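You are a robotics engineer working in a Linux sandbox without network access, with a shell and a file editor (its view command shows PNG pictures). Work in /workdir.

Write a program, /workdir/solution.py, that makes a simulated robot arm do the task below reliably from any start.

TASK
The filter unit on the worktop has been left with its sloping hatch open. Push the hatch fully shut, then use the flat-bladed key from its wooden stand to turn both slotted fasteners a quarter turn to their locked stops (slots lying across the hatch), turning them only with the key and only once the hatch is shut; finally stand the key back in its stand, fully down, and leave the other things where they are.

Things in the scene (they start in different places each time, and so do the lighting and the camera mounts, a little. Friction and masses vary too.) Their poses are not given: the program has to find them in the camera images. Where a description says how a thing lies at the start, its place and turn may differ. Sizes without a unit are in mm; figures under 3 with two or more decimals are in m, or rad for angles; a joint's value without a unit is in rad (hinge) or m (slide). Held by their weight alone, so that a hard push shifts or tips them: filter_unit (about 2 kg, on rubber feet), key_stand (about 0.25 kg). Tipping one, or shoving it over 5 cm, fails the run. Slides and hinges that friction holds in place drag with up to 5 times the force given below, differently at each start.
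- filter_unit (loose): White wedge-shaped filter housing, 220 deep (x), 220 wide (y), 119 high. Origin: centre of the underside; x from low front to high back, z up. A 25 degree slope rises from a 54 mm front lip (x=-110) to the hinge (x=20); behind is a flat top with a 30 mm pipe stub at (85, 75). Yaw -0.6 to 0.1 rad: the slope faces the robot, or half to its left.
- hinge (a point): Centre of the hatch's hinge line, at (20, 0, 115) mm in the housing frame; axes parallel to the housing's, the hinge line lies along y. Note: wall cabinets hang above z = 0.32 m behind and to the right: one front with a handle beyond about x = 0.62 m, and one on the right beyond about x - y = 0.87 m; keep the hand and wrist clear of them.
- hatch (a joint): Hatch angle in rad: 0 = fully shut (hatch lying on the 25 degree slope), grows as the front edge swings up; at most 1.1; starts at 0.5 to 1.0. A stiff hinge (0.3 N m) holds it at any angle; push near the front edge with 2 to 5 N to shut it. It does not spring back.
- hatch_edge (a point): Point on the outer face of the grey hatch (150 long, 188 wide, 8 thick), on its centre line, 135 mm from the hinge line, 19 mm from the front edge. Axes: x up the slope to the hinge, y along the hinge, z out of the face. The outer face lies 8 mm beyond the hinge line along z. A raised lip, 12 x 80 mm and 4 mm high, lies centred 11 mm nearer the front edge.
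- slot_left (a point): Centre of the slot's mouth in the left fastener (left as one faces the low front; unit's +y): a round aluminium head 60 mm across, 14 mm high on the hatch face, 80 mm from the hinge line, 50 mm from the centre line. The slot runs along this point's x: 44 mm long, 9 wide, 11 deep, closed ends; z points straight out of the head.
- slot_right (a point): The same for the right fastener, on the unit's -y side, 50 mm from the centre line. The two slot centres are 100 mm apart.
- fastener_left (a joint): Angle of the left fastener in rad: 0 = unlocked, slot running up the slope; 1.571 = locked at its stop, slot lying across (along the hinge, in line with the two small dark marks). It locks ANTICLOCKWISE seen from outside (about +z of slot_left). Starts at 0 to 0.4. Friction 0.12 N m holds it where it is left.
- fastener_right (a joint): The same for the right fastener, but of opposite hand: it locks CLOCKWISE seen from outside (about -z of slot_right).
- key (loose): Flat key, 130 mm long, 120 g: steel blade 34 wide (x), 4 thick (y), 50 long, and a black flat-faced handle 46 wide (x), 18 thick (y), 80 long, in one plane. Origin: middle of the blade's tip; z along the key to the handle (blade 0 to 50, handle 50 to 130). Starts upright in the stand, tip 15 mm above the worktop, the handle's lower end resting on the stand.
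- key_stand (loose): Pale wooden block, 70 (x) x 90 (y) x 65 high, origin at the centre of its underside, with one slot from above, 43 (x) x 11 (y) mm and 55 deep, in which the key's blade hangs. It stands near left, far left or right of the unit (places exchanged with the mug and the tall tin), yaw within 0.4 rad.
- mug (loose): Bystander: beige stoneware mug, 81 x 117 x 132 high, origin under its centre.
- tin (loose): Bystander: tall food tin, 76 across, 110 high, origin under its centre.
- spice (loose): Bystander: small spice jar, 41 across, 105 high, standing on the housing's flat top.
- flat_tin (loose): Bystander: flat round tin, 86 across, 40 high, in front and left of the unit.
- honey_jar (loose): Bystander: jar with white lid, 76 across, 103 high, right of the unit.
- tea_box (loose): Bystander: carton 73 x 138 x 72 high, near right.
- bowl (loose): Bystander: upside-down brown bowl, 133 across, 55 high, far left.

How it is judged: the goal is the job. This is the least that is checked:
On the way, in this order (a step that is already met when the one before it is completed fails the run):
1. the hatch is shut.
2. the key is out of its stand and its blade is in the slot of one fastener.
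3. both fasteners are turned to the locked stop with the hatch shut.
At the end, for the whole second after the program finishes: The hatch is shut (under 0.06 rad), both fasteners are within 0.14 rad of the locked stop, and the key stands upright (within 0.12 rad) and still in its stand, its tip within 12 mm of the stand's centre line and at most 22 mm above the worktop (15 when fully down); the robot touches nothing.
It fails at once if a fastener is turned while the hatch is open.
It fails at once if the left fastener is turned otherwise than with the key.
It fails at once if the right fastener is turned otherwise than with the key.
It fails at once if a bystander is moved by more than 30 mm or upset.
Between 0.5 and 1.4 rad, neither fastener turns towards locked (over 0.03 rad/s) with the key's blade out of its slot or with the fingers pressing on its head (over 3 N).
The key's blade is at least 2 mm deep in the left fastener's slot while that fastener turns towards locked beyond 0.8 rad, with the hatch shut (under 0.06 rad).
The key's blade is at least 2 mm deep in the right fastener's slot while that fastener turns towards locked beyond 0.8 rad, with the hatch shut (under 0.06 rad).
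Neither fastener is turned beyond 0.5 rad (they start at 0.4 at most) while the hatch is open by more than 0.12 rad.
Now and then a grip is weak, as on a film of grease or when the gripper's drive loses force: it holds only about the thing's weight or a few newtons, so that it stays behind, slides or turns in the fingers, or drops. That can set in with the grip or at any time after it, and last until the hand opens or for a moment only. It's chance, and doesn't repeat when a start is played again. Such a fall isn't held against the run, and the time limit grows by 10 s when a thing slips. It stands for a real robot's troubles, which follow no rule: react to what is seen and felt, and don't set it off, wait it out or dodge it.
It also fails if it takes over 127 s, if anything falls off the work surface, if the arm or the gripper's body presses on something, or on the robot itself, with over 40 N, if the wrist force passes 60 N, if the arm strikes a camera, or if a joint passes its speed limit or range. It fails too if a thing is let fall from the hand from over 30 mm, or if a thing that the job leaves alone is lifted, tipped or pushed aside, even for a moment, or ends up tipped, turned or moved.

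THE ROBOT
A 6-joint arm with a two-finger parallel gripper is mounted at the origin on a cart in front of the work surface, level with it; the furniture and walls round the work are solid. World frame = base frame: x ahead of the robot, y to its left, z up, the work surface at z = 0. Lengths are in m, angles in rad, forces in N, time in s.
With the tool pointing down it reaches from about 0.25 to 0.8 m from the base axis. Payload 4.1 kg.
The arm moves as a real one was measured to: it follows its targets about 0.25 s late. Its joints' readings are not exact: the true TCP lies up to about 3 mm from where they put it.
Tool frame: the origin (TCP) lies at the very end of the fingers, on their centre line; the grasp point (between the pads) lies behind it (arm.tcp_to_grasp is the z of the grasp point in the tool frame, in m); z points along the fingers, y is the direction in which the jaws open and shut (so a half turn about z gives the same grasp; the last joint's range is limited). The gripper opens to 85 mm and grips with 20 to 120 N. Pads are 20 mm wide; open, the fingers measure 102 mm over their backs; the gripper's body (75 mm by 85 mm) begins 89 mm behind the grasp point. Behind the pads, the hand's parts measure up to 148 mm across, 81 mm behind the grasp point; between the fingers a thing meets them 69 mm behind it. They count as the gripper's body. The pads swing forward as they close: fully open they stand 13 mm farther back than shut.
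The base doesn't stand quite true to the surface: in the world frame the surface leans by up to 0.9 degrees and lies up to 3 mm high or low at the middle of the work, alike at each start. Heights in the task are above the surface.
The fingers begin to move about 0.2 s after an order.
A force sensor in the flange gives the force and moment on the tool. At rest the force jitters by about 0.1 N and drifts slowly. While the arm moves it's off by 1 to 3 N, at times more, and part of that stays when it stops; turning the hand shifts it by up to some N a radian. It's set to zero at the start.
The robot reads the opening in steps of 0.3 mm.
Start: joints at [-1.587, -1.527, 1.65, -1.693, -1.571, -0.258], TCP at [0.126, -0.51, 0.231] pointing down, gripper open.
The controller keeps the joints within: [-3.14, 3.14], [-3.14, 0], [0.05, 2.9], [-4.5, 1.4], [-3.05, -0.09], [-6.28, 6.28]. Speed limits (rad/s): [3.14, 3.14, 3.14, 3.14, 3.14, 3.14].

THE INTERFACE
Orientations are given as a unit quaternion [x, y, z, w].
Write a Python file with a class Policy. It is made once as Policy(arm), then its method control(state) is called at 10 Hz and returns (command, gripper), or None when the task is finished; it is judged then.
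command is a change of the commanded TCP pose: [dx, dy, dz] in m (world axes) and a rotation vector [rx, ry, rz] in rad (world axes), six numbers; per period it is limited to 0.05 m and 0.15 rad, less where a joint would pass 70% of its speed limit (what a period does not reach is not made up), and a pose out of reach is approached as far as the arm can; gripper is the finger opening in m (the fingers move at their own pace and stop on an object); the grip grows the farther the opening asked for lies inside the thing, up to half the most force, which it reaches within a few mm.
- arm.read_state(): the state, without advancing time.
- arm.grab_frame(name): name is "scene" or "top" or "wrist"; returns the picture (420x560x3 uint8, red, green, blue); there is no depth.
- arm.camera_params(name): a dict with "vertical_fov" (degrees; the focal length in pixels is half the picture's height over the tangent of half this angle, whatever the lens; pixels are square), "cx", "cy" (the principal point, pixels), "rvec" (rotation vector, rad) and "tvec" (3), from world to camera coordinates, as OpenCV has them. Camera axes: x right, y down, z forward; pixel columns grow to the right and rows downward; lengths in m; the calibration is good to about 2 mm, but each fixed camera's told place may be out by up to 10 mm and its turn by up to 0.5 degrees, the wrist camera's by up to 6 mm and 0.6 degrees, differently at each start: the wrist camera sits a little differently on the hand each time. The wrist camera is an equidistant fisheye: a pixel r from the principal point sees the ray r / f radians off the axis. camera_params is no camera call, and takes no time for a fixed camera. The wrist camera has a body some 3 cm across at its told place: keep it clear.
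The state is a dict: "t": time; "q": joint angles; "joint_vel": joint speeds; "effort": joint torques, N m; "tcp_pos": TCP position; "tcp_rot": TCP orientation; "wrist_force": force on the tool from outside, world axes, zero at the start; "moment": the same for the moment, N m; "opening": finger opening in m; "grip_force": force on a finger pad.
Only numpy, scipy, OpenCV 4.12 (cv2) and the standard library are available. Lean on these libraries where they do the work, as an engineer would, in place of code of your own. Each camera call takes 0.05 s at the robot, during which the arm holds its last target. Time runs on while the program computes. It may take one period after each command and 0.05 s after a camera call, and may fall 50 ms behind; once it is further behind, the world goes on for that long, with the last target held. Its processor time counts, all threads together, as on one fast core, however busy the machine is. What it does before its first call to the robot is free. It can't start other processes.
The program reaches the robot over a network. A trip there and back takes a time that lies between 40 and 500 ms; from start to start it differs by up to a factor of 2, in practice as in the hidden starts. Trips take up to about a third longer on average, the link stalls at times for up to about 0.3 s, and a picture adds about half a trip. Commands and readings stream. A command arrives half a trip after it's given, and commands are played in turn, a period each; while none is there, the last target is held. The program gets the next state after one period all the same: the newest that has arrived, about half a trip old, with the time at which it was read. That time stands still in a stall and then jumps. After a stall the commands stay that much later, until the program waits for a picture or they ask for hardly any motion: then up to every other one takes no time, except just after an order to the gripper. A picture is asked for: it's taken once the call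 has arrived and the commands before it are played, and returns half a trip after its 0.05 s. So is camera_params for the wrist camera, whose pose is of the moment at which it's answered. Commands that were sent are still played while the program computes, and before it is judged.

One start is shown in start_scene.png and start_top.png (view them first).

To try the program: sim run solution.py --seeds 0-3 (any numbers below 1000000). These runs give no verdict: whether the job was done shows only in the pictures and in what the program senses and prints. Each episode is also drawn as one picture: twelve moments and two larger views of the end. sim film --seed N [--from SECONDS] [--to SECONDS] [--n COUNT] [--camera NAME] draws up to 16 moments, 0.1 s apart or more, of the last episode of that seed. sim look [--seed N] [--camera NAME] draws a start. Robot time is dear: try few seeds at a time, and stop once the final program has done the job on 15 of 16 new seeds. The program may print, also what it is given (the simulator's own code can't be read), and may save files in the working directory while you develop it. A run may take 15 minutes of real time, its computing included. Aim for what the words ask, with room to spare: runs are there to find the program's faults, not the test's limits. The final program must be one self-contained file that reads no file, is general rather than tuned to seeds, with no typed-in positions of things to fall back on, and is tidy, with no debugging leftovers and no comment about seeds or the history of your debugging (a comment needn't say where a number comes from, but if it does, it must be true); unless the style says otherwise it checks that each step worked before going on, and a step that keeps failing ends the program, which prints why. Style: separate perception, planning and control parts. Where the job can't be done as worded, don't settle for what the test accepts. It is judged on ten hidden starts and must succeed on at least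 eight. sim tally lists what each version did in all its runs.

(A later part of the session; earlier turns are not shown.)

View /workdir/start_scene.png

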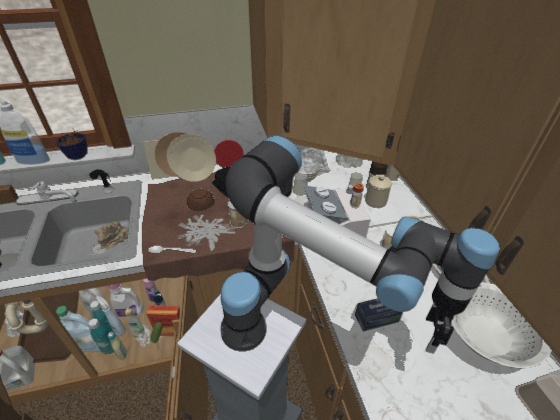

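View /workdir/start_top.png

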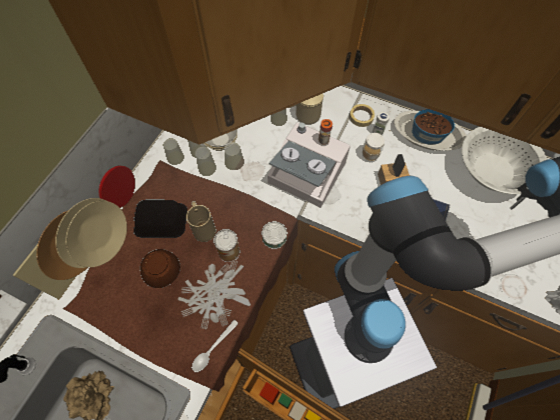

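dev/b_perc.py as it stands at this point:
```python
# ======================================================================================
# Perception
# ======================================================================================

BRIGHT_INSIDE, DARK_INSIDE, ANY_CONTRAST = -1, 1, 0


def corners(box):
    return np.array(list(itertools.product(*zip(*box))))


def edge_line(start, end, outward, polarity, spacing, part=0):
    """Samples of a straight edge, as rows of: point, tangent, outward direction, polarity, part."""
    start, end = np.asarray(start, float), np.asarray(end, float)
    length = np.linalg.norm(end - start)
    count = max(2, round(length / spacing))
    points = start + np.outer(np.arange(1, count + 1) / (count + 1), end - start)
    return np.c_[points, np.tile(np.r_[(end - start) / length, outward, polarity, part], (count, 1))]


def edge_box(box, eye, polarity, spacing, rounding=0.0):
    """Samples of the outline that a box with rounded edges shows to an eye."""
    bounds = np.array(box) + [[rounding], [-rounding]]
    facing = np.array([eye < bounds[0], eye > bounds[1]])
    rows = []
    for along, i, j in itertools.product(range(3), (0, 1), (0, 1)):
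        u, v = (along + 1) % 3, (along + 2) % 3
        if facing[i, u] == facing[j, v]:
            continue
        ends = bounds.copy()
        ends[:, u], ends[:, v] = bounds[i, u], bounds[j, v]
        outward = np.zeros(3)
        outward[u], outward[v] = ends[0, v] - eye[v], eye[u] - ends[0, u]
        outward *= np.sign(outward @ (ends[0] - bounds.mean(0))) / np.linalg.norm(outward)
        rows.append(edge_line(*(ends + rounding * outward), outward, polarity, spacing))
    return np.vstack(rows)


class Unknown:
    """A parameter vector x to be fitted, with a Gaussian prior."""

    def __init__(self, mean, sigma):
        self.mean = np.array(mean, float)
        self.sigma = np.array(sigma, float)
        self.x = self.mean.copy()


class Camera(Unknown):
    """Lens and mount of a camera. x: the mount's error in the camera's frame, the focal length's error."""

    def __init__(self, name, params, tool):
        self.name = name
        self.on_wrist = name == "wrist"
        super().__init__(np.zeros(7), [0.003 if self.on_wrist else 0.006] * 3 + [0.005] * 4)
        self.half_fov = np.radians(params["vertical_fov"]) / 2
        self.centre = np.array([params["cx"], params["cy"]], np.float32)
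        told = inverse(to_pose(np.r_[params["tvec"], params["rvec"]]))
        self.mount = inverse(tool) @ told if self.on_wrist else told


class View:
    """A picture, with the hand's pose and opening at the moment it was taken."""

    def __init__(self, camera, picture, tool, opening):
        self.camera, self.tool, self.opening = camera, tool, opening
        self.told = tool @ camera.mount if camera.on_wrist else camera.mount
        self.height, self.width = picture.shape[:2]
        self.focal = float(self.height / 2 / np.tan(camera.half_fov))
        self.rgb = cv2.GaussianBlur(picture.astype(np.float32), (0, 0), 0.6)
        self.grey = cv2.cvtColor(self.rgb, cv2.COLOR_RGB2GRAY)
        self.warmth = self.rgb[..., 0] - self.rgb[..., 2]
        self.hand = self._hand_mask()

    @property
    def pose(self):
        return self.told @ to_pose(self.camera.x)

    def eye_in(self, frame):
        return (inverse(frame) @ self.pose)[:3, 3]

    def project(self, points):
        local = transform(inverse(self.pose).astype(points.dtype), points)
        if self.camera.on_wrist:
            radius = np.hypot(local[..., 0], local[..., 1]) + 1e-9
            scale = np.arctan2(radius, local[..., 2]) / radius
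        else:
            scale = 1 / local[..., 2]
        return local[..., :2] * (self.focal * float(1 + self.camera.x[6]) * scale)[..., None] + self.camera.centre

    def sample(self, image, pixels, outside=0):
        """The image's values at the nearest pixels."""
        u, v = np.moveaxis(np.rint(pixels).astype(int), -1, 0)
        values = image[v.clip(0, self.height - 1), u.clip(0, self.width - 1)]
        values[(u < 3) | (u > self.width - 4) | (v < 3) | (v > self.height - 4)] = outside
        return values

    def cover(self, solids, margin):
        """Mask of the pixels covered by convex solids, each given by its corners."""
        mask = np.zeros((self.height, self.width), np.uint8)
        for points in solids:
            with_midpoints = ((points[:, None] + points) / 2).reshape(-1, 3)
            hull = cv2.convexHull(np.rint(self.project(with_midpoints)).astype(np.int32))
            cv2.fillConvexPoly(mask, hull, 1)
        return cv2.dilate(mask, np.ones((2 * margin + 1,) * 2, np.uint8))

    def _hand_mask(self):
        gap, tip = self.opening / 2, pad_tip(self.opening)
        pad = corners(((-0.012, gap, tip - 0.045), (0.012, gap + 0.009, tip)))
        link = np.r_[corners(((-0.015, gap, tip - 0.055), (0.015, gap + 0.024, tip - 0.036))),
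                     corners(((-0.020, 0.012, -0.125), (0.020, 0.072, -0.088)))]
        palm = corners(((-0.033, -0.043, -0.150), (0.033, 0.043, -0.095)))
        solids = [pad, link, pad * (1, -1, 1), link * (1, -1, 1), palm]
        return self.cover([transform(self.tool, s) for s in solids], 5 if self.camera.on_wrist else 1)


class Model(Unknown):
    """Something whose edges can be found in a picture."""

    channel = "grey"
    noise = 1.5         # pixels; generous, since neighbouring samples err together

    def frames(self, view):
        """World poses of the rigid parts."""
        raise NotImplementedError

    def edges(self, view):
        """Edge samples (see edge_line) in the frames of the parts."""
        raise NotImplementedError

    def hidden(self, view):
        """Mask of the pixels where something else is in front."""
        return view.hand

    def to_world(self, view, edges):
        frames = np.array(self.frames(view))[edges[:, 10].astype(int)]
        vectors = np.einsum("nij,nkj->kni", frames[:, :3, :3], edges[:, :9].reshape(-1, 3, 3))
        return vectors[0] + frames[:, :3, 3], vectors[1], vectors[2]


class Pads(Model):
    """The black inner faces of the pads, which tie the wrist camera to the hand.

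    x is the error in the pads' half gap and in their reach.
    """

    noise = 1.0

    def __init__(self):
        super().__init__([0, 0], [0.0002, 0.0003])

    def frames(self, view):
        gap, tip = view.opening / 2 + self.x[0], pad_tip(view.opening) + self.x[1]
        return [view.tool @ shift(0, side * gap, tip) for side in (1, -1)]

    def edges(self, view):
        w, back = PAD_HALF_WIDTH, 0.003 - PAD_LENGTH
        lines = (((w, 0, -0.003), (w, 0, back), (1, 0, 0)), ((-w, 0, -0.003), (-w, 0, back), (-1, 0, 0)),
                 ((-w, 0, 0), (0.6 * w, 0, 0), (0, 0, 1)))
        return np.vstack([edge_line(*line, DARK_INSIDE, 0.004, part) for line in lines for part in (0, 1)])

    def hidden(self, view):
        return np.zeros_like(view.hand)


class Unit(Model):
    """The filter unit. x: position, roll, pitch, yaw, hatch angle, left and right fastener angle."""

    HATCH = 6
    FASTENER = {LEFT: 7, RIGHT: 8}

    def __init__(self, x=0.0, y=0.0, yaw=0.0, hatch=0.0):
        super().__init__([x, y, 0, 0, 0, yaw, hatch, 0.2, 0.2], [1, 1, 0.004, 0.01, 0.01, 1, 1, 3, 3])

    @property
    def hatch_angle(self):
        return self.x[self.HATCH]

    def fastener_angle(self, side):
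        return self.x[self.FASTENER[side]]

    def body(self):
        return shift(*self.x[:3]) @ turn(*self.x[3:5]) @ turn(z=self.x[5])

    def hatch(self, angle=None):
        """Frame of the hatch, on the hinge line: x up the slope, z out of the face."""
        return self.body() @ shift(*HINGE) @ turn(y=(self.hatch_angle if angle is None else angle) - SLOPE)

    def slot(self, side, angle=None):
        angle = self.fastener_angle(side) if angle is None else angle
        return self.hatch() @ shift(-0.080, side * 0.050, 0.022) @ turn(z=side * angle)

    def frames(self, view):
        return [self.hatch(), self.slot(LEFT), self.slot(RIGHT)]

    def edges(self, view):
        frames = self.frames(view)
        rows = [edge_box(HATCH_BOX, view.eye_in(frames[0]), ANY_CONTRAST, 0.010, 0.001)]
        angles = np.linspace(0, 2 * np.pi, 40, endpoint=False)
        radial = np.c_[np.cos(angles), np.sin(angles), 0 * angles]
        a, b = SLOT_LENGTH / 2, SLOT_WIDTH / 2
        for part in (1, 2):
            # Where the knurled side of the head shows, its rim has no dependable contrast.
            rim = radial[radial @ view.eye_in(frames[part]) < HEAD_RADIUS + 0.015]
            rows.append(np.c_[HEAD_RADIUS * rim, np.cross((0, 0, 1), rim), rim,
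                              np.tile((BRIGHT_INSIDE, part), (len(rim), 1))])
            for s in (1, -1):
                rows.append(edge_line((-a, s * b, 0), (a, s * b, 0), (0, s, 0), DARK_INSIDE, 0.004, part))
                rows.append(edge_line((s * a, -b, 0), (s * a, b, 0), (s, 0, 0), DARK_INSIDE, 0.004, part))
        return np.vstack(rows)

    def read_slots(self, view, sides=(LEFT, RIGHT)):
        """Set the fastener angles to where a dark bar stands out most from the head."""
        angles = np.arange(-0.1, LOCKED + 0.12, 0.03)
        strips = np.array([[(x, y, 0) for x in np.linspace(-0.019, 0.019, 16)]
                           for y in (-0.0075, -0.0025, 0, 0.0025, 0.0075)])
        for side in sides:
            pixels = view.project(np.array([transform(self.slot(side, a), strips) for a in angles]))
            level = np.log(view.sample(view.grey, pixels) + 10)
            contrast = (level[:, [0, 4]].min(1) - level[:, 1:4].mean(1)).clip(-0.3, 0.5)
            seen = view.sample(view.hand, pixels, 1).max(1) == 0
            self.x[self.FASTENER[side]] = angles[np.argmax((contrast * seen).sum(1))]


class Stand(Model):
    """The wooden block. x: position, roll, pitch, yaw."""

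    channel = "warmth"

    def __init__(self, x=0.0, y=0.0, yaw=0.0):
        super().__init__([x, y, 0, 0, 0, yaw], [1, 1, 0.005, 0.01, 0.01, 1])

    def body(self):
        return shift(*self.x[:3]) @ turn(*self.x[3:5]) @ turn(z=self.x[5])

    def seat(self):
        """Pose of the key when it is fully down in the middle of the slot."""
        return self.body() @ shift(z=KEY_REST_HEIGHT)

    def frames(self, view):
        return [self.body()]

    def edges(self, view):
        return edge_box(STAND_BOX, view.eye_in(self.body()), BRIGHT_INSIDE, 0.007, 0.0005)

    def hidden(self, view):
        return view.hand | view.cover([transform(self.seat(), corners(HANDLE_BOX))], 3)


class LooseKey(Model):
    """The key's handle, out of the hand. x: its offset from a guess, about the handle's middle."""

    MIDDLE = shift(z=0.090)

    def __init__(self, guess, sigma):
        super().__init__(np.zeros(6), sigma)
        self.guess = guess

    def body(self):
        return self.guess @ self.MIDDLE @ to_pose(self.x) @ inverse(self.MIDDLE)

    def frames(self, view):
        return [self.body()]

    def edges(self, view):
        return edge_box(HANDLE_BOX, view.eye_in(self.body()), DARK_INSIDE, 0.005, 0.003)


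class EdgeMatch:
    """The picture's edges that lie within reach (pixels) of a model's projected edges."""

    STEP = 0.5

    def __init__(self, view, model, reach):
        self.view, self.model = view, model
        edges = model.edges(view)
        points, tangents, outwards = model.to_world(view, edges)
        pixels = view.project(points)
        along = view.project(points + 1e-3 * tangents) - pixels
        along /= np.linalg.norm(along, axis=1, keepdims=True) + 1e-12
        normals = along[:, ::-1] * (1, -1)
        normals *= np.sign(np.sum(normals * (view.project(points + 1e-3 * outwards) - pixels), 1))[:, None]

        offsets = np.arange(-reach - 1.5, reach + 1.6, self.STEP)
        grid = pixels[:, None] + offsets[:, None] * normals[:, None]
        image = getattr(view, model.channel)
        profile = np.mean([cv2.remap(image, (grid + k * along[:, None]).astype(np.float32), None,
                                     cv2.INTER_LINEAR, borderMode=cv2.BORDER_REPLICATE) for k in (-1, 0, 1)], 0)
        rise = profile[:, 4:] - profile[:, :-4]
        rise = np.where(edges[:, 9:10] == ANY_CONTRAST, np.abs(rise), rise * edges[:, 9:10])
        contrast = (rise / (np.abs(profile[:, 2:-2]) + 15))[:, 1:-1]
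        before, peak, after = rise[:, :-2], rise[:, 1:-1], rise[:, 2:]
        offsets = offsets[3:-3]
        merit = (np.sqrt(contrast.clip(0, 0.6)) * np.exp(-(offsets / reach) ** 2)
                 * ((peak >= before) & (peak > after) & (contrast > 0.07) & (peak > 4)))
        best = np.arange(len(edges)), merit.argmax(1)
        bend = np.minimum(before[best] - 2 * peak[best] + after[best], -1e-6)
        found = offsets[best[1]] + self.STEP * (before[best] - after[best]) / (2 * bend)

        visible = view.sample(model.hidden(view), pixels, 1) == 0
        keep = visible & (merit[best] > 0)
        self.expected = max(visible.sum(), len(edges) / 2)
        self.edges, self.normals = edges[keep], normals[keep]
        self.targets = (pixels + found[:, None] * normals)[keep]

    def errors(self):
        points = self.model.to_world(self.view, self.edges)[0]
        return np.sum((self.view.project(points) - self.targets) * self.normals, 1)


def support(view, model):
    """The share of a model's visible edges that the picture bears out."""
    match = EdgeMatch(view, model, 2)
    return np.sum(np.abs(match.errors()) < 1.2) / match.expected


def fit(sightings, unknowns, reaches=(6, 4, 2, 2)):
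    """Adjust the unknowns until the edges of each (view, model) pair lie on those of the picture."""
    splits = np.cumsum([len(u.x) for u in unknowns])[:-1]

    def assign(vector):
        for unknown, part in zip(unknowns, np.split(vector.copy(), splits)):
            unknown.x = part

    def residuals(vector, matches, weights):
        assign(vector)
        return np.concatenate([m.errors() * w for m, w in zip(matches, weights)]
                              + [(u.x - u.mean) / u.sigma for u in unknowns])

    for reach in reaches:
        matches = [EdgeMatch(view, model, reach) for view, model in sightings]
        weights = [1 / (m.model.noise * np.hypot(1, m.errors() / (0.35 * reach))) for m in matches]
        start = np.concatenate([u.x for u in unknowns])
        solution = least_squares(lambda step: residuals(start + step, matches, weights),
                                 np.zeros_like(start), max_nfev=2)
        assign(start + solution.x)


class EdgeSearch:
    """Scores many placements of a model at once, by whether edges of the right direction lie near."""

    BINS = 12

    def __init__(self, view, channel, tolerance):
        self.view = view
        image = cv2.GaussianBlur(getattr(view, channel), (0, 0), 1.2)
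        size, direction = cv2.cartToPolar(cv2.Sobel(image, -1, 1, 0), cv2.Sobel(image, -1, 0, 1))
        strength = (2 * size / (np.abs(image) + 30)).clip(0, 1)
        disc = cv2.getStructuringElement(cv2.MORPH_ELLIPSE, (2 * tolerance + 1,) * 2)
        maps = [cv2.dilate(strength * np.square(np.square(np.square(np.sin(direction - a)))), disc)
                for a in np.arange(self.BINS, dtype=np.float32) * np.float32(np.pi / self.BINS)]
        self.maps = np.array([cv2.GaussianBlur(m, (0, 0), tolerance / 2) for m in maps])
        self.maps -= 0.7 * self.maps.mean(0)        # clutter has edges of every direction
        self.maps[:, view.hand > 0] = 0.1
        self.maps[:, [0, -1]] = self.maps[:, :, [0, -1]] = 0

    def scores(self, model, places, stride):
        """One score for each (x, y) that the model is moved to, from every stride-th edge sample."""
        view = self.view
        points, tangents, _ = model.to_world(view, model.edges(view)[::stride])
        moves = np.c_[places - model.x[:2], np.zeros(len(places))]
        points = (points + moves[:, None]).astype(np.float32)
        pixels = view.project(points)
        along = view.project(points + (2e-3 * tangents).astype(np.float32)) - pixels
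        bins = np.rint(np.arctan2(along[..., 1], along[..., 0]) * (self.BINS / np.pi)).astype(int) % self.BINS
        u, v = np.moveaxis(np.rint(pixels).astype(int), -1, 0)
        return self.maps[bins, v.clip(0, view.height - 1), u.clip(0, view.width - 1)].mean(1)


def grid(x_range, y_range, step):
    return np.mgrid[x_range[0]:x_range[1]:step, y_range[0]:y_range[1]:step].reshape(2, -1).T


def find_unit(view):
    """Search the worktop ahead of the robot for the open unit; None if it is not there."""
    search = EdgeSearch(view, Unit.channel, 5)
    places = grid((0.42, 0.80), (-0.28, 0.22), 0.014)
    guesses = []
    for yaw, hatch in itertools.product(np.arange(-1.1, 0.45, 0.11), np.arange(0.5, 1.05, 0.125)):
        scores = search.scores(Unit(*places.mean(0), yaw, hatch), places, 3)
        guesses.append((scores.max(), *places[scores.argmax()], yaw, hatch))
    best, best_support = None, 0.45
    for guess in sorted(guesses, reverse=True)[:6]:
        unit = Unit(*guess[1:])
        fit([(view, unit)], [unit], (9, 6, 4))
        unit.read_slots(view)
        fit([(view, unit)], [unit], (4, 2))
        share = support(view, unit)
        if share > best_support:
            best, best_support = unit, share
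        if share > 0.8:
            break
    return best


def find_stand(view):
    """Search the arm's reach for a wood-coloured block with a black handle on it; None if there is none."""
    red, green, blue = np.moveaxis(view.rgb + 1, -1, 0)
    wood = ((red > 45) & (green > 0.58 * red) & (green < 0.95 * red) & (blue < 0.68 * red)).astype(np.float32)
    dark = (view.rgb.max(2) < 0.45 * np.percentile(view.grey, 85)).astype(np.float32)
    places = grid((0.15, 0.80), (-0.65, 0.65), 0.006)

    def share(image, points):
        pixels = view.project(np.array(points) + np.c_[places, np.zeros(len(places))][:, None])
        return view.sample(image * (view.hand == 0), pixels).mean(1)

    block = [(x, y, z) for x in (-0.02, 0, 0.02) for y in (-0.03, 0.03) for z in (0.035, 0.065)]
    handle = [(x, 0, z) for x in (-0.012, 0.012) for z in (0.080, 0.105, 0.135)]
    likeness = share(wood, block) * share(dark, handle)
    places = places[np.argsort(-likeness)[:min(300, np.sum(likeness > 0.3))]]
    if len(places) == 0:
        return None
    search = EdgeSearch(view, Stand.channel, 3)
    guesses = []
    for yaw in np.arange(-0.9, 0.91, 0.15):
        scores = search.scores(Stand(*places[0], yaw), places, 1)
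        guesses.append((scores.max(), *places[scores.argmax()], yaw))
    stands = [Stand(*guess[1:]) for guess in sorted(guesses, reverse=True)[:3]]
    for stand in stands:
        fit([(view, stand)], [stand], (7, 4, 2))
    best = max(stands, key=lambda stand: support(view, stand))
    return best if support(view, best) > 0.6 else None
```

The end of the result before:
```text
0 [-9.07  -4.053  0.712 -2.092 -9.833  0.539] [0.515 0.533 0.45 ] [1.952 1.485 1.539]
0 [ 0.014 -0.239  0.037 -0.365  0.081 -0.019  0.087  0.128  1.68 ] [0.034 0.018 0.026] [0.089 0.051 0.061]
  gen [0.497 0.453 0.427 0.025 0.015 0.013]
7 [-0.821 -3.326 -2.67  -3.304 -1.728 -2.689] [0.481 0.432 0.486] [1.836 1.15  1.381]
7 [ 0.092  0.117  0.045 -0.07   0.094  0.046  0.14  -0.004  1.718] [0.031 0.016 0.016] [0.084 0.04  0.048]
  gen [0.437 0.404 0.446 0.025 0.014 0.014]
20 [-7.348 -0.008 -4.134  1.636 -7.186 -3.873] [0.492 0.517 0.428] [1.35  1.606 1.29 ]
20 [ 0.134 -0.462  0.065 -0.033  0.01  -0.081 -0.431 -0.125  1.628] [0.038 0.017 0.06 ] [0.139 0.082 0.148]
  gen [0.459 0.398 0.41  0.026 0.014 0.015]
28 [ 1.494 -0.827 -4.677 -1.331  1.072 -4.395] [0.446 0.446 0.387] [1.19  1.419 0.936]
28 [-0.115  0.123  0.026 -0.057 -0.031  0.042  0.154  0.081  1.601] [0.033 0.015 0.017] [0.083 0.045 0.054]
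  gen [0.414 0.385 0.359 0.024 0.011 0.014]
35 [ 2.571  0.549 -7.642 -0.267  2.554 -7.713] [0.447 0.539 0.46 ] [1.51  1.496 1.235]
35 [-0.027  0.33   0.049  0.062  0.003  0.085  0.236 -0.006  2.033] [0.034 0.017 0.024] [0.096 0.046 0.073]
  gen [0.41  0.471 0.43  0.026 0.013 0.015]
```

```bash
cd /workdir; python3 - <<'E'
s=open('dev/b_perc.py').read()
a=s.index("        pad = corners(");b=s.index("        solids = [pad")
s=s[:a]+'''        pad = corners(((-0.012, gap, tip - 0.060), (0.012, gap + 0.009, tip)))
        link = np.r_[corners(((-0.012, gap, tip - 0.075), (0.012, gap + 0.022, tip - 0.058))),
                     corners(((-0.018, 0.012, -0.140), (0.018, 0.068, -0.115)))]
        palm = corners(((-0.030, -0.043, -0.160), (0.030, 0.043, -0.130)))
'''+s[b:]
s=s.replace("class EdgeMatch:",'''class HeldKey(Model):
    """The key in the hand. x: its offset from where it was gripped, about the handle's middle."""

    def __init__(self, gripped):
        super().__init__(np.zeros(6), [0.002, 0.001, 0.002, 0.01, 0.02, 0.01])
        self.gripped = gripped

    def in_tool(self):
        return self.gripped @ LooseKey.MIDDLE @ to_pose(self.x) @ inverse(LooseKey.MIDDLE)

    def frames(self, view):
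        return [view.tool @ self.in_tool()]

    def edges(self, view):
        eye = view.eye_in(self.frames(view)[0])
        return np.r_[edge_box(HANDLE_BOX, eye, DARK_INSIDE, 0.005, 0.003), edge_box(BLADE_BOX, eye, ANY_CONTRAST, 0.005)]


class EdgeMatch:''')
open('dev/b_perc.py','w').write(s)
E
cat > dev/c_plan.py <<'E'
# ======================================================================================
# Planning
# ======================================================================================

CAMERA_INWARD = -np.pi      # spin that puts the wrist camera on the robot's side, away from the cabinets
GRASP_HEIGHT = 0.088        # of the grasp point, along the key from its tip
GRASP_LEAN = 0.21           # of the hand against the key: shows the blade to the wrist camera
PUSH_RADIUS = 0.130         # from the hinge line, just short of the hatch's lip
CARRY_HEIGHT = 0.150        # of the key's tip, above the unit and the bystanders on the worktop


def tool_pose(position, heading, lean, spin):
    """The tool pointing down and, by lean, along the heading; spin turns it about its own axis."""
    return shift(*position) @ turn(z=heading) @ turn(y=-lean) @ turn(x=np.pi) @ turn(z=spin)


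SURVEY_RIGHT = tool_pose((0.33, -0.27, 0.28), -0.4, 0.44, 0)
SURVEY_AHEAD = tool_pose((0.42, 0.00, 0.28), -0.3, 0.55, 0)
SURVEY_LEFT = tool_pose((0.36, 0.27, 0.28), 0.4, 0.44, 0)


def push_pose(unit, angle, lift=0.0):
    """The shut fingers' leading corner on the hatch at this angle, the hand square to the slope."""
    pose = unit.hatch(0) @ tool_pose((0, 0, 0), 0, 0, CAMERA_INWARD)
    pose[:3, 3] = transform(unit.hatch(angle), (-PUSH_RADIUS, 0, HATCH_BOX[1][2] + lift))
    return pose @ shift(x=-PAD_HALF_WIDTH)


def hatch_view_pose(unit):
    return unit.hatch(0) @ tool_pose((-0.025, 0, 0.095), 0, 0, CAMERA_INWARD)


def grasp_pose(key, lean, tcp_to_grasp):
    return key @ tool_pose((0, 0, GRASP_HEIGHT), 0, lean, CAMERA_INWARD) @ shift(z=-tcp_to_grasp)


def raised(pose, height):
    return shift(z=height) @ pose


def at_height(pose, height):
    return raised(pose, max(0.0, height - pose[2, 3]))


E
cat > dev/d_ctrl.py <<'E'
# ======================================================================================
# Control
# ======================================================================================

PERIOD = 0.1


class ForceSensor:
    """The contact wrench: the reading less an offset that is learnt as a function of orientation."""

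    def __init__(self):
        self.normal = [1e-2 * np.eye(6), 1e-2 * np.eye(9)]
        self.right = [np.zeros(6), np.zeros(9)]
        self.recent = []
        self.tare = np.zeros(6)

    def update(self, rotation, force, moment, free):
        bias = np.c_[rotation, np.eye(3)]
        terms = bias, np.c_[bias, np.cross((0, 0, 1), rotation.T).T]
        wrench = []
        for normal, right, term, reading in zip(self.normal, self.right, terms, (force, moment)):
            if free:
                normal += term.T @ term
                right += term.T @ reading
            wrench.extend(reading - term @ np.linalg.solve(normal, right))
        self.recent = self.recent[-2:] + [np.array(wrench)]

    def zero(self):
        self.tare = np.mean(self.recent, 0)

    @property
    def force(self):
        return (self.recent[-1] - self.tare)[:3]

    @property
    def moment(self):
        return (self.recent[-1] - self.tare)[3:]


class Robot:
    """Motions as generators that yield one change of the commanded pose per period."""

    SPEED, TURN_RATE = 0.35, 1.35
    ACCELERATION, TURN_ACCELERATION = 0.9, 4.5
    SENSOR_Z = -0.208       # the flange, in the tool frame

    def __init__(self, state):
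        self.sensor = ForceSensor()
        self.free = True    # nothing is being touched, so the sensor's offset can be learnt
        self.gripper = FULL_OPENING
        self.update(state)
        self.target = self.pose.copy()

    def update(self, state):
        self.state = state
        self.pose = to_pose(np.r_[state["tcp_pos"], Rotation.from_quat(state["tcp_rot"]).as_rotvec()])
        self.sensor.update(self.pose[:3, :3], state["wrist_force"], state["moment"], self.free)

    def wrench_in(self, frame):
        """Contact force and moment on the tool, in a frame's axes and about its origin."""
        lever = transform(self.pose, (0, 0, self.SENSOR_Z)) - frame[:3, 3]
        force = self.sensor.force
        return force @ frame[:3, :3], (self.sensor.moment + np.cross(lever, force)) @ frame[:3, :3]

    def step_to(self, pose):
        command = difference(pose, self.target)
        self.target = pose
        return command

    def hold(self, periods):
        for _ in range(periods):
            yield np.zeros(6)

    def move(self, *waypoints, speed=SPEED, turn_rate=TURN_RATE, stop=None):
        """Run through the waypoints without pausing; returns whether stop() ended it early."""
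        poses = [self.target, *waypoints]
        steps = np.array([difference(b, a) for a, b in zip(poses, poses[1:])])
        lengths = np.linalg.norm(steps.reshape(-1, 2, 3), axis=2)
        times = (lengths / (speed, turn_rate)).max(1) + 1e-6
        ends = np.cumsum(times)
        ramp = (lengths / times[:, None] / (self.ACCELERATION, self.TURN_ACCELERATION)).max()
        ramp, cruise = (ramp, ends[-1]) if ramp < ends[-1] else [np.sqrt(ramp * ends[-1])] * 2
        profile = np.convolve(*(np.ones(int(t / PERIOD) + 1) for t in (ramp, cruise)))
        for progress in np.cumsum(profile) / profile.sum() * ends[-1]:
            if stop is not None and stop():
                return True
            i = min(np.searchsorted(ends, progress), len(steps) - 1)
            step = steps[i] * (1 - (ends[i] - progress) / times[i])
            pose = turn(*step[3:]) @ poses[i]
            pose[:3, 3] = poses[i][:3, 3] + step[:3]
            yield self.step_to(pose)
        return False

    def settle(self, tolerance=0.0015, stop=None):
        """Wait for the arm to catch up with its target; returns whether stop() ended it early."""
        for _ in range(20):
            if stop is not None and stop():
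                return True
            distance, angle = separation(self.pose, self.target)
            if distance < tolerance and angle < 5 * tolerance:
                break
            yield np.zeros(6)
        return False

    def set_gripper(self, opening):
        """Order an opening and wait until the fingers have got there or grip something."""
        self.gripper = opening
        closing = opening < self.state["opening"]
        for _ in range(25):
            yield np.zeros(6)
            if abs(self.state["opening"] - opening) < 0.003 or (closing and self.state["grip_force"] > 30):
                break


E
cat > dev/e_task.py <<'E'
class Policy:
    def __init__(self, arm):
        self.arm = arm
        self.robot = Robot(arm.read_state())
        self.camera = Camera("wrist", arm.camera_params("wrist"), self.robot.pose)
        self.pads = Pads()
        self.held = None
        self.steps = self.run()

    def control(self, state):
        self.robot.update(state)
        try:
            return next(self.steps), self.robot.gripper
        except StopIteration:
            return None

    def note(self, *a):
        print(round(self.robot.state["t"],1), *a)

    def look(self):
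        robot = self.robot
        yield from robot.settle()
        picture = self.arm.grab_frame("wrist")
        robot.update(self.arm.read_state())
        view = View(self.camera, picture, robot.pose, robot.state["opening"])
        if self.held:
            view.hand |= view.cover([transform(self.held.frames(view)[0], corners(b)) for b in (HANDLE_BOX, BLADE_BOX)], 3)
        return view

    def run(self):
        robot = self.robot; cam = self.camera; pads = self.pads
        yield from robot.move(SURVEY_RIGHT)
        a = yield from self.look()
        yield from robot.move(SURVEY_AHEAD)
        b = yield from self.look()
        fit([(a, pads), (b, pads)], [cam, pads], (14, 10, 6, 3, 2))
        stand = self.stand = find_stand(a); unit = self.unit = find_unit(b)
        fit([(v, m) for v in (a, b) for m in (pads, unit, stand)], [cam, pads, unit, stand], (5, 3, 2))
        self.note('unit', unit.x, 'stand', stand.x, 'cam', cam.x)
        robot.gripper = 0
        start = push_pose(unit, unit.hatch_angle, 0.02)
        mid = tool_pose(((start[0,3]+.42)/2, start[1,3]/2, 0.27), unit.x[5]/2, SLOPE, CAMERA_INWARD/2)
        yield from robot.move(mid, raised(start, 0.02), start)
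        robot.free = False; robot.sensor.zero()
        arc = [push_pose(unit, t) for t in np.linspace(unit.hatch_angle, 0.05, 10)]
        F = lambda: robot.wrench_in(unit.hatch(0))[0][2]
        yield from robot.move(*arc, speed=0.06, stop=lambda: F() > 25)
        self.note('arc', F())
        r = yield from robot.move(push_pose(unit, 0, -0.012), speed=0.008, stop=lambda: F() > 16)
        self.note('shut', r, F(), (inverse(push_pose(unit, 0)) @ robot.pose)[:3, 3])
        yield from robot.move(push_pose(unit, 0, 0.04))
        robot.gripper = 0.05
        yield from robot.move(hatch_view_pose(unit))
        c = yield from self.look()
        robot.free = True
        unit.x[6] = 0
        fit([(c, unit)], [unit])
        self.note('unit', unit.x, support(c, unit))
        g = grasp_pose(stand.seat(), GRASP_LEAN, self.arm.tcp_to_grasp)
        yield from robot.move(raised(g, 0.10))
        d = yield from self.look()
        fit([(a, pads), (b, pads), (d, pads), (c, unit), (d, unit)] + [(v, stand) for v in (a, b, c, d)], [cam, pads, unit, stand], (5, 3, 2))
        key = self.key = LooseKey(stand.seat(), [.003, .003, .0005, .02, .02, .1]); fit([(v, key) for v in (a, b, c, d)], [key])
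        self.note('unit', unit.x, 'stand', stand.x, 'cam', cam.x, 'key', key.x)
        g = grasp_pose(key.body(), GRASP_LEAN, self.arm.tcp_to_grasp)
        robot.free = False; robot.sensor.zero()
        yield from robot.move(g, speed=0.15)
        yield from robot.settle(0.004)
        yield from robot.set_gripper(0)
        self.note('grip', robot.state['opening'], robot.state['grip_force'], robot.sensor.force)
        held = self.held = HeldKey(inverse(g) @ key.body())
        yield from self.look()
        K = lambda k: k @ inverse(held.in_tool())
        yield from robot.move(K(at_height(key.body(), 0.085)), speed=0.12)
        v = yield from self.look()
        yield from robot.move(K(at_height(key.body(), CARRY_HEIGHT)), K(at_height(unit.slot(RIGHT) @ shift(z=0.03), CARRY_HEIGHT)))
        for side in (RIGHT, LEFT):
            yield from robot.move(K(unit.slot(side) @ shift(z=0.012)))
            v = yield from self.look()
            fit([(v, unit)], [unit])
            self.note('unit', unit.x, support(v, unit))
            robot.sensor.zero()
            slot = unit.slot(side)
            yield from robot.move(K(slot @ shift(z=0.003)), speed=0.03)
            r = yield from robot.move(K(slot @ shift(z=-0.02)), speed=0.008, stop=lambda: F() > 4)
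            self.note('in', r, F(), (inverse(slot) @ robot.pose @ held.in_tool())[:3, 3])
            depth = (inverse(slot) @ robot.pose @ held.in_tool())[2, 3]
            yield from robot.move(K(slot @ shift(z=depth + 0.003)))
            if depth > -0.006: return
            yield from robot.hold(5)
            for t in np.r_[np.arange(unit.fastener_angle(side), 1.6, 0.07), np.arange(1.6, 2.0, 0.015)]:
                yield robot.step_to(K(unit.slot(side, t) @ shift(z=depth + 0.003)))
                f, m = robot.wrench_in(slot)
                rel = inverse(unit.slot(side, 0)) @ robot.pose @ held.in_tool()
                self.note(round(t, 2), round(side*np.arctan2(rel[1, 0], rel[0, 0]), 3), f.round(1), m.round(2), round(robot.state['opening'],4), round(robot.state['grip_force']))
                if abs(m[2]) > 0.8: break
            yield from robot.move(K(unit.slot(side, LOCKED) @ shift(z=depth + 0.003)))
            yield from robot.move(K(unit.slot(side, LOCKED) @ shift(z=0.02)), speed=0.08)
            v = yield from self.look()
            unit.x[unit.FASTENER[side]] = LOCKED
            fit([(v, unit)], [unit])
            self.note('unit', unit.x, support(v, unit))
        yield from robot.move(K(at_height(robot.target @ held.in_tool(), CARRY_HEIGHT)), K(at_height(stand.seat(), CARRY_HEIGHT)), K(at_height(stand.seat(), 0.085)))
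        v = yield from self.look()
        fit([(v, stand)], [stand]); self.note('stand', stand.x, support(v, stand))
        robot.sensor.zero()
        yield from robot.move(K(raised(stand.seat(), 0.055)))
        r = yield from robot.move(K(raised(stand.seat(), 0.04)), speed=0.01, stop=lambda: robot.sensor.force[2] > 4)
        if r: return
        yield from robot.move(K(raised(stand.seat(), 0.005)), speed=0.05)
        r = yield from robot.move(K(raised(stand.seat(), -0.01)), speed=0.008, stop=lambda: robot.sensor.force[2] > 4)
        self.note('down', r, (inverse(stand.seat()) @ robot.pose @ held.in_tool())[:3, 3])
        yield from robot.move(raised(robot.pose, 0.001))
        yield from robot.set_gripper(0.05)
        self.held = None
        yield from robot.move(raised(robot.target, 0.1))
        yield from self.look()
E
cat > dev/z_log.py <<'E'


import pickle as _pk
np.set_printoptions(precision=4, suppress=True, linewidth=200)
_P = Policy
class _Arm:
    def __init__(s, arm, owner): s.a = arm; s.o = owner; s.tcp_to_grasp = arm.tcp_to_grasp
    def read_state(s): return s.a.read_state()
    def camera_params(s, n):
        p = s.a.camera_params(n); s.o._par[n] = p; return p
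    def grab_frame(s, n):
        im = s.a.grab_frame(n); o = s.o
        snap = {k: {a: np.copy(b) for a, b in vars(getattr(o, k)).items() if isinstance(b, np.ndarray)} for k in ('camera', 'unit', 'stand', 'key', 'held') if getattr(o, k, None) is not None}
        o._pics.append(dict(name=n, im=im, st=s.a.read_state(), snap=snap)); return im
class Policy(_P):
    def __init__(s, arm):
        s._pics = []; s._log = []; s._par = {n: arm.camera_params(n) for n in ('top', 'scene')}
        super().__init__(_Arm(arm, s))
    def _save(s):
        n = 'data/r_%d.pkl' % int(abs(s._par['top']['tvec'][0]) * 1e7); print('LOG', n)
        _pk.dump((s._pics, s._log, s._par), open(n, 'wb'))
    def control(s, st):
        try: c = super().control(st)
        except Exception:
            s._save(); raise
        s._log.append((st, s.robot.target.copy(), s.robot.sensor.force.copy(), s.robot.sensor.moment.copy(), s.robot.gripper))
        if c is None or (np.linalg.norm(s.robot.sensor.force) > 45 and not hasattr(s, '_sv')): s._sv = 1; s._save()
        return c
E
cat > dev/go.sh <<'E'
#!/bin/bash
cd /workdir
cat dev/[a-e]_*.py > solution.py; cat solution.py dev/z_log.py $2 > dev/logged.py
sim run dev/logged.py --seeds $1 > /tmp/out.txt
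awk '/^seed [0-9]+:/{s=$2; sub(":","",s)} /LOG /{print $2, "data/run" s ".pkl"}' /tmp/out.txt | uniq | while read a b; do mv $a $b; done
grep -v LOG /tmp/out.txt
E
chmod +x dev/go.sh; dev/go.sh 0-0
```

```text
seed 0: ran (56.89 s, 1.04 s of it while the program computed)
  peaks (forces smoothed over 0.04 s; joint_speed as a share of its limit): {'wrist_N': 59.06, 'joint_speed': 0.64}
  printed:
    5.1 unit [ 0.6071 -0.0493  0.0015 -0.0098  0.0075 -0.6735  0.6755  0.0456  0.4004] stand [ 0.4435 -0.3251  0.0001 -0.0028 -0.0038 -0.0458] cam [-0.0034 -0.0028  0.0006  0.0034  0.0067  0.0057  0.0071]
    10.1 arc 4.4029114791644535
    11.7 shut True 22.708747342083367 [-0.0007  0.0008  0.0003]
    14.2 unit [ 0.6114 -0.0485  0.0003  0.0015 -0.0013 -0.6508 -0.0013  0.0565  0.4036] 0.7796610169491526
    16.7 unit [ 0.6103 -0.0482  0.0007 -0.0011  0.0006 -0.6573  0.0062  0.0589  0.3957] stand [ 0.4436 -0.3255  0.0039 -0.003  -0.0061 -0.0534] cam [-0.0033 -0.0022  0.0006  0.0071  0.0067  0.0076  0.0024] key [-0.0002  0.0001 -0.0002 -0.0038 -0.0048 -0.01  ]
    19.1 grip 0.016853999999999997 60.14827609062195 [-0.4159 -0.4826  2.0133]
    24.6 unit [ 0.6106 -0.0481  0.001   0.0025 -0.0022 -0.6562  0.0022  0.05    0.3907] 0.8602941176470589
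    27.1 in True 18.520747552408793 [ 0.0006  0.0005 -0.0091]
    27.8 0.39 0.391 [-0.5 -0.2  2.2] [ 0.1  -0.26  0.01] 0.0169 60
    28.0 0.46 0.39 [-0.6 -0.6  0.5] [ 0.14 -0.13  0.01] 0.0169 60
    28.1 0.53 0.39 [ 0.1 -0.1  0.2] [ 0.02  0.03 -0.  ] 0.0169 60
    28.1 0.6 0.39 [-0.2 -0.1 -0.1] [-0.   -0.05 -0.01] 0.0169 60
    28.3 0.67 0.396 [-0.2 -0.5  0.4] [ 0.08 -0.05  0.01] 0.0169 60
    28.4 0.74 0.419 [0.1 0.3 0.7] [-0.09  0.02 -0.01] 0.0169 60
    28.4 0.81 0.44 [ 0.3 -0.   0.4] [ 0.01  0.09 -0.  ] 0.0169 60
    28.4 0.88 0.444 [-0.2 -0.3  1. ] [ 0.07 -0.03  0.02] 0.0169 60
    28.7 0.95 0.598 [0.2 0.8 0.6] [-0.02  0.01  0.35] 0.0169 60
    28.8 1.02 0.651 [-0.1  0.5  1. ] [-0.04 -0.03  0.36] 0.0169 60
    28.8 1.09 0.686 [-0.4 -0.2  0.1] [ 0.07 -0.11  0.37] 0.0169 60
    28.9 1.16 0.73 [0.1 0.3 0.6] [-0.01 -0.01  0.37] 0.0169 60
    29.1 1.23 0.783 [-0.2  0.1  1.1] [-0.   -0.08  0.37] 0.0169 60
    29.2 1.3 0.859 [-0.1 -0.7  1.2] [ 0.09 -0.04  0.39] 0.0169 60
    29.3 1.37 0.913 [ 0.1 -0.5  1.6] [-0.03  0.04  0.37] 0.0169 60
    29.4 1.44 0.986 [-0.4 -1.3  2. ] [ 0.08 -0.06  0.39] 0.0169 60
    29.5 1.51 1.061 [-0.3 -0.8  2.3] [-0.13 -0.01  0.38] 0.0169 60
    29.6 1.58 1.131 [-1.2 -1.6  2.4] [ 0.03 -0.22  0.43] 0.0169 60
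    29.7 1.6 1.201 [-0.8 -1.2  1.8] [-0.11 -0.13  0.4 ] 0.0169 60
    29.8 1.62 1.259 [-1.  -1.3  2.5] [-0.11 -0.14  0.41] 0.0169 60
    29.9 1.63 1.334 [-1.4 -1.3  2.4] [-0.15 -0.22  0.42] 0.0169 60
    30.0 1.64 1.399 [-1.  -1.1  2.4] [-0.23 -0.1   0.41] 0.0169 60
    30.1 1.66 1.457 [-0.7 -1.5  2.1] [-0.17  0.01  0.4 ] 0.0169 60
    30.1 1.67 1.518 [-0.9 -1.9  2.6] [-0.01  0.05  0.41] 0.0169 60
    30.1 1.69 1.518 [-0.9 -1.9  2.6] [-0.01  0.05  0.41] 0.0169 60
    30.4 1.7 1.596 [-1.  -0.9  0.9] [-0.18 -0.04  0.42] 0.0169 60
    30.5 1.72 1.617 [-0.8 -1.4  1. ] [-0.03  0.    0.42] 0.0169 60
    30.6 1.73 1.636 [-0.6 -1.6  1. ] [0.01 0.06 0.41] 0.0169 60
    30.7 1.75 1.651 [-0.7 -1.4  1.2] [-0.01  0.03  0.42] 0.0169 60
    30.8 1.76 1.668 [-1.  -0.9  1.6] [-0.12 -0.05  0.42] 0.0169 60
    30.9 1.78 1.681 [-0.6 -1.5  1.6] [0.   0.06 0.42] 0.0169 60
    30.9 1.79 1.693 [-0.7 -1.7  2. ] [0.08 0.06 0.42] 0.0169 60
    31.0 1.81 1.705 [-0.7 -1.9  1. ] [0.1  0.04 0.42] 0.0169 60
    31.2 1.82 1.727 [-1.1 -1.1  1. ] [-0.11 -0.04  0.43] 0.0169 60
    31.2 1.84 1.737 [-1.2 -1.1  0.6] [-0.13 -0.06  0.43] 0.0169 60
    31.4 1.85 1.754 [-0.9 -1.3  1. ] [-0.05  0.03  0.42] 0.0169 60
    31.5 1.87 1.769 [-1.2 -1.7  1.3] [ 0.03 -0.06  0.57] 0.0169 60
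    31.6 1.88 1.786 [-0.7 -2.1  1.3] [0.14 0.02 0.8 ] 0.0169 60
    33.7 unit [ 0.6094 -0.0495  0.0002 -0.0045  0.0034 -0.6668 -0.0009  0.0514  1.5715] 0.868421052631579
    36.5 unit [ 0.6105 -0.05    0.0006 -0.0065  0.005  -0.6689 -0.0002  0.027   1.5808] 0.9130434782608695
    38.8 in True 6.464948895226486 [ 0.0001  0.     -0.0076]
    39.5 0.03 0.027 [-0.5  0.2 -0.3] [-0.05 -0.12 -0.01] 0.0169 60
    39.6 0.1 0.027 [-0.3  0.9 -0.2] [-0.2  -0.08 -0.03] 0.0169 60
    39.7 0.17 0.027 [-0.2  0.5  0. ] [-0.11 -0.05 -0.02] 0.0169 60
    39.8 0.24 0.027 [-0.2  0.5 -0.2] [-0.1  -0.04 -0.02] 0.0169 60
    39.9 0.31 0.028 [-0.1  0.8  0.2] [-0.17 -0.01 -0.03] 0.0169 60
    40.0 0.38 0.04 [-0.5  0.5 -0.5] [-0.07 -0.13 -0.02] 0.0169 60
    40.1 0.45 0.077 [-0.6 -0.1 -0.5] [ 0.04 -0.15  0.  ] 0.0169 60
    40.2 0.52 0.13 [-0.1  0.3 -0.5] [-0.08 -0.02 -0.01] 0.0169 60
    40.3 0.59 0.197 [-0.8  0.8 -0.8] [ 0.05 -0.18 -0.02] 0.0169 60
    40.4 0.66 0.274 [-1.2  1.2 -0.2] [ 0.04 -0.09 -0.49] 0.0169 60
    40.5 0.73 0.343 [-0.2  1.9 -0.8] [-0.03  0.13 -0.49] 0.0169 60
    40.6 0.8 0.4 [-0.8  2.2 -1. ] [-0.02 -0.07 -0.5 ] 0.0169 60
    40.7 0.87 0.47 [-0.6  1.3 -0.9] [ 0.25  0.03 -0.46] 0.0169 60
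    40.8 0.94 0.534 [-0.9  2.3 -1.3] [ 0.07 -0.04 -0.48] 0.0169 60
    40.9 1.01 0.622 [-1.1  2.5 -1.2] [ 0.08 -0.06 -0.48] 0.0169 60
    41.0 1.08 0.686 [-1.3  2.9 -1.5] [ 0.03 -0.1  -0.49] 0.0169 60
    41.1 1.15 0.75 [-1.4  2.9 -1.3] [ 0.05 -0.07 -0.48] 0.0169 60
    41.2 1.22 0.832 [-0.9  2.7 -1.8] [ 0.19  0.09 -0.44] 0.0169 60
    41.3 1.29 0.884 [-0.7  3.3 -2. ] [ 0.04  0.14 -0.45] 0.0169 60
    41.4 1.36 0.954 [-1.6  3.5 -1.6] [ 0.01  0.01 -0.46] 0.0169 60
    41.5 1.43 1.042 [-1.7  3.1 -1.3] [ 0.15  0.06 -0.45] 0.0169 60
    41.6 1.5 1.071 [-1.9  3.1 -1.4] [ 0.16  0.01 -0.44] 0.0169 60
    41.7 1.57 1.159 [-1.9  3.5 -1. ] [ 0.07  0.09 -0.43] 0.0169 60
    41.8 1.6 1.234 [-2.6  3.2 -1.4] [ 0.18 -0.06 -0.45] 0.0169 60
    41.9 1.62 1.328 [-1.8  2.9 -0.9] [ 0.23  0.24 -0.4 ] 0.0169 60
    42.0 1.63 1.392 [-2.9  3.  -1. ] [ 0.2   0.03 -0.44] 0.0169 60
    42.1 1.64 1.415 [-2.7  4.1 -0.4] [-0.11  0.12 -0.42] 0.0169 60
    42.2 1.66 1.521 [-2.8  3.4  0.5] [ 0.02  0.2  -0.38] 0.0169 60
    42.3 1.67 1.558 [-2.8  2.8 -0.5] [ 0.2   0.2  -0.38] 0.0169 60
    42.4 1.69 1.594 [-2.8  3.1 -0.1] [ 0.07  0.19 -0.37] 0.0169 60
    42.5 1.7 1.611 [-2.8  2.9 -0.2] [ 0.13  0.18 -0.38] 0.0169 60
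    42.6 1.72 1.627 [-2.8  3.2 -0. ] [ 0.05  0.16 -0.37] 0.0169 60
    42.7 1.73 1.653 [-2.7  3.2 -0.5] [ 0.05  0.18 -0.37] 0.0169 60
    42.8 1.75 1.668 [-2.9  3.5  0.5] [-0.08  0.18 -0.36] 0.0169 60
    42.9 1.76 1.682 [-3.4  3.1  0.2] [ 0.03  0.04 -0.39] 0.0169 60
    43.0 1.78 1.696 [-3.2  2.9 -0. ] [ 0.1   0.12 -0.37] 0.0169 60
    43.1 1.79 1.709 [-3.6  3.1  0.4] [ 0.02  0.   -0.4 ] 0.0169 60
    43.2 1.81 1.726 [-3.2  3.   0.6] [ 0.04  0.12 -0.37] 0.0169 60
    43.3 1.82 1.739 [-2.9  2.9  0.3] [ 0.09  0.22 -0.35] 0.0169 60
    43.4 1.84 1.751 [-3.8  3.1 -0.1] [ 0.06  0.   -0.39] 0.0169 60
    43.5 1.85 1.771 [-3.7  2.9  0.6] [ 0.09  0.02 -0.44] 0.0169 60
    43.6 1.87 1.781 [-4.1  3.2  0. ] [ 0.04 -0.06 -0.59] 0.0169 60
    43.7 1.88 1.802 [-4.2  3.3  0.8] [-0.02 -0.08 -0.89] 0.0169 60
    45.9 unit [ 0.6116 -0.0479 -0.0002  0.0037 -0.0029 -0.6487 -0.0073  1.5865  1.5716] 0.9433962264150944
    49.0 stand [ 0.444  -0.3255  0.0029 -0.0023 -0.0014 -0.0569] 1.0
    52.8 down True [ 0.0003 -0.0003  0.001 ]
seed 0 drawn, picture: /workdir/pics/film_8_0.png
1 run
```

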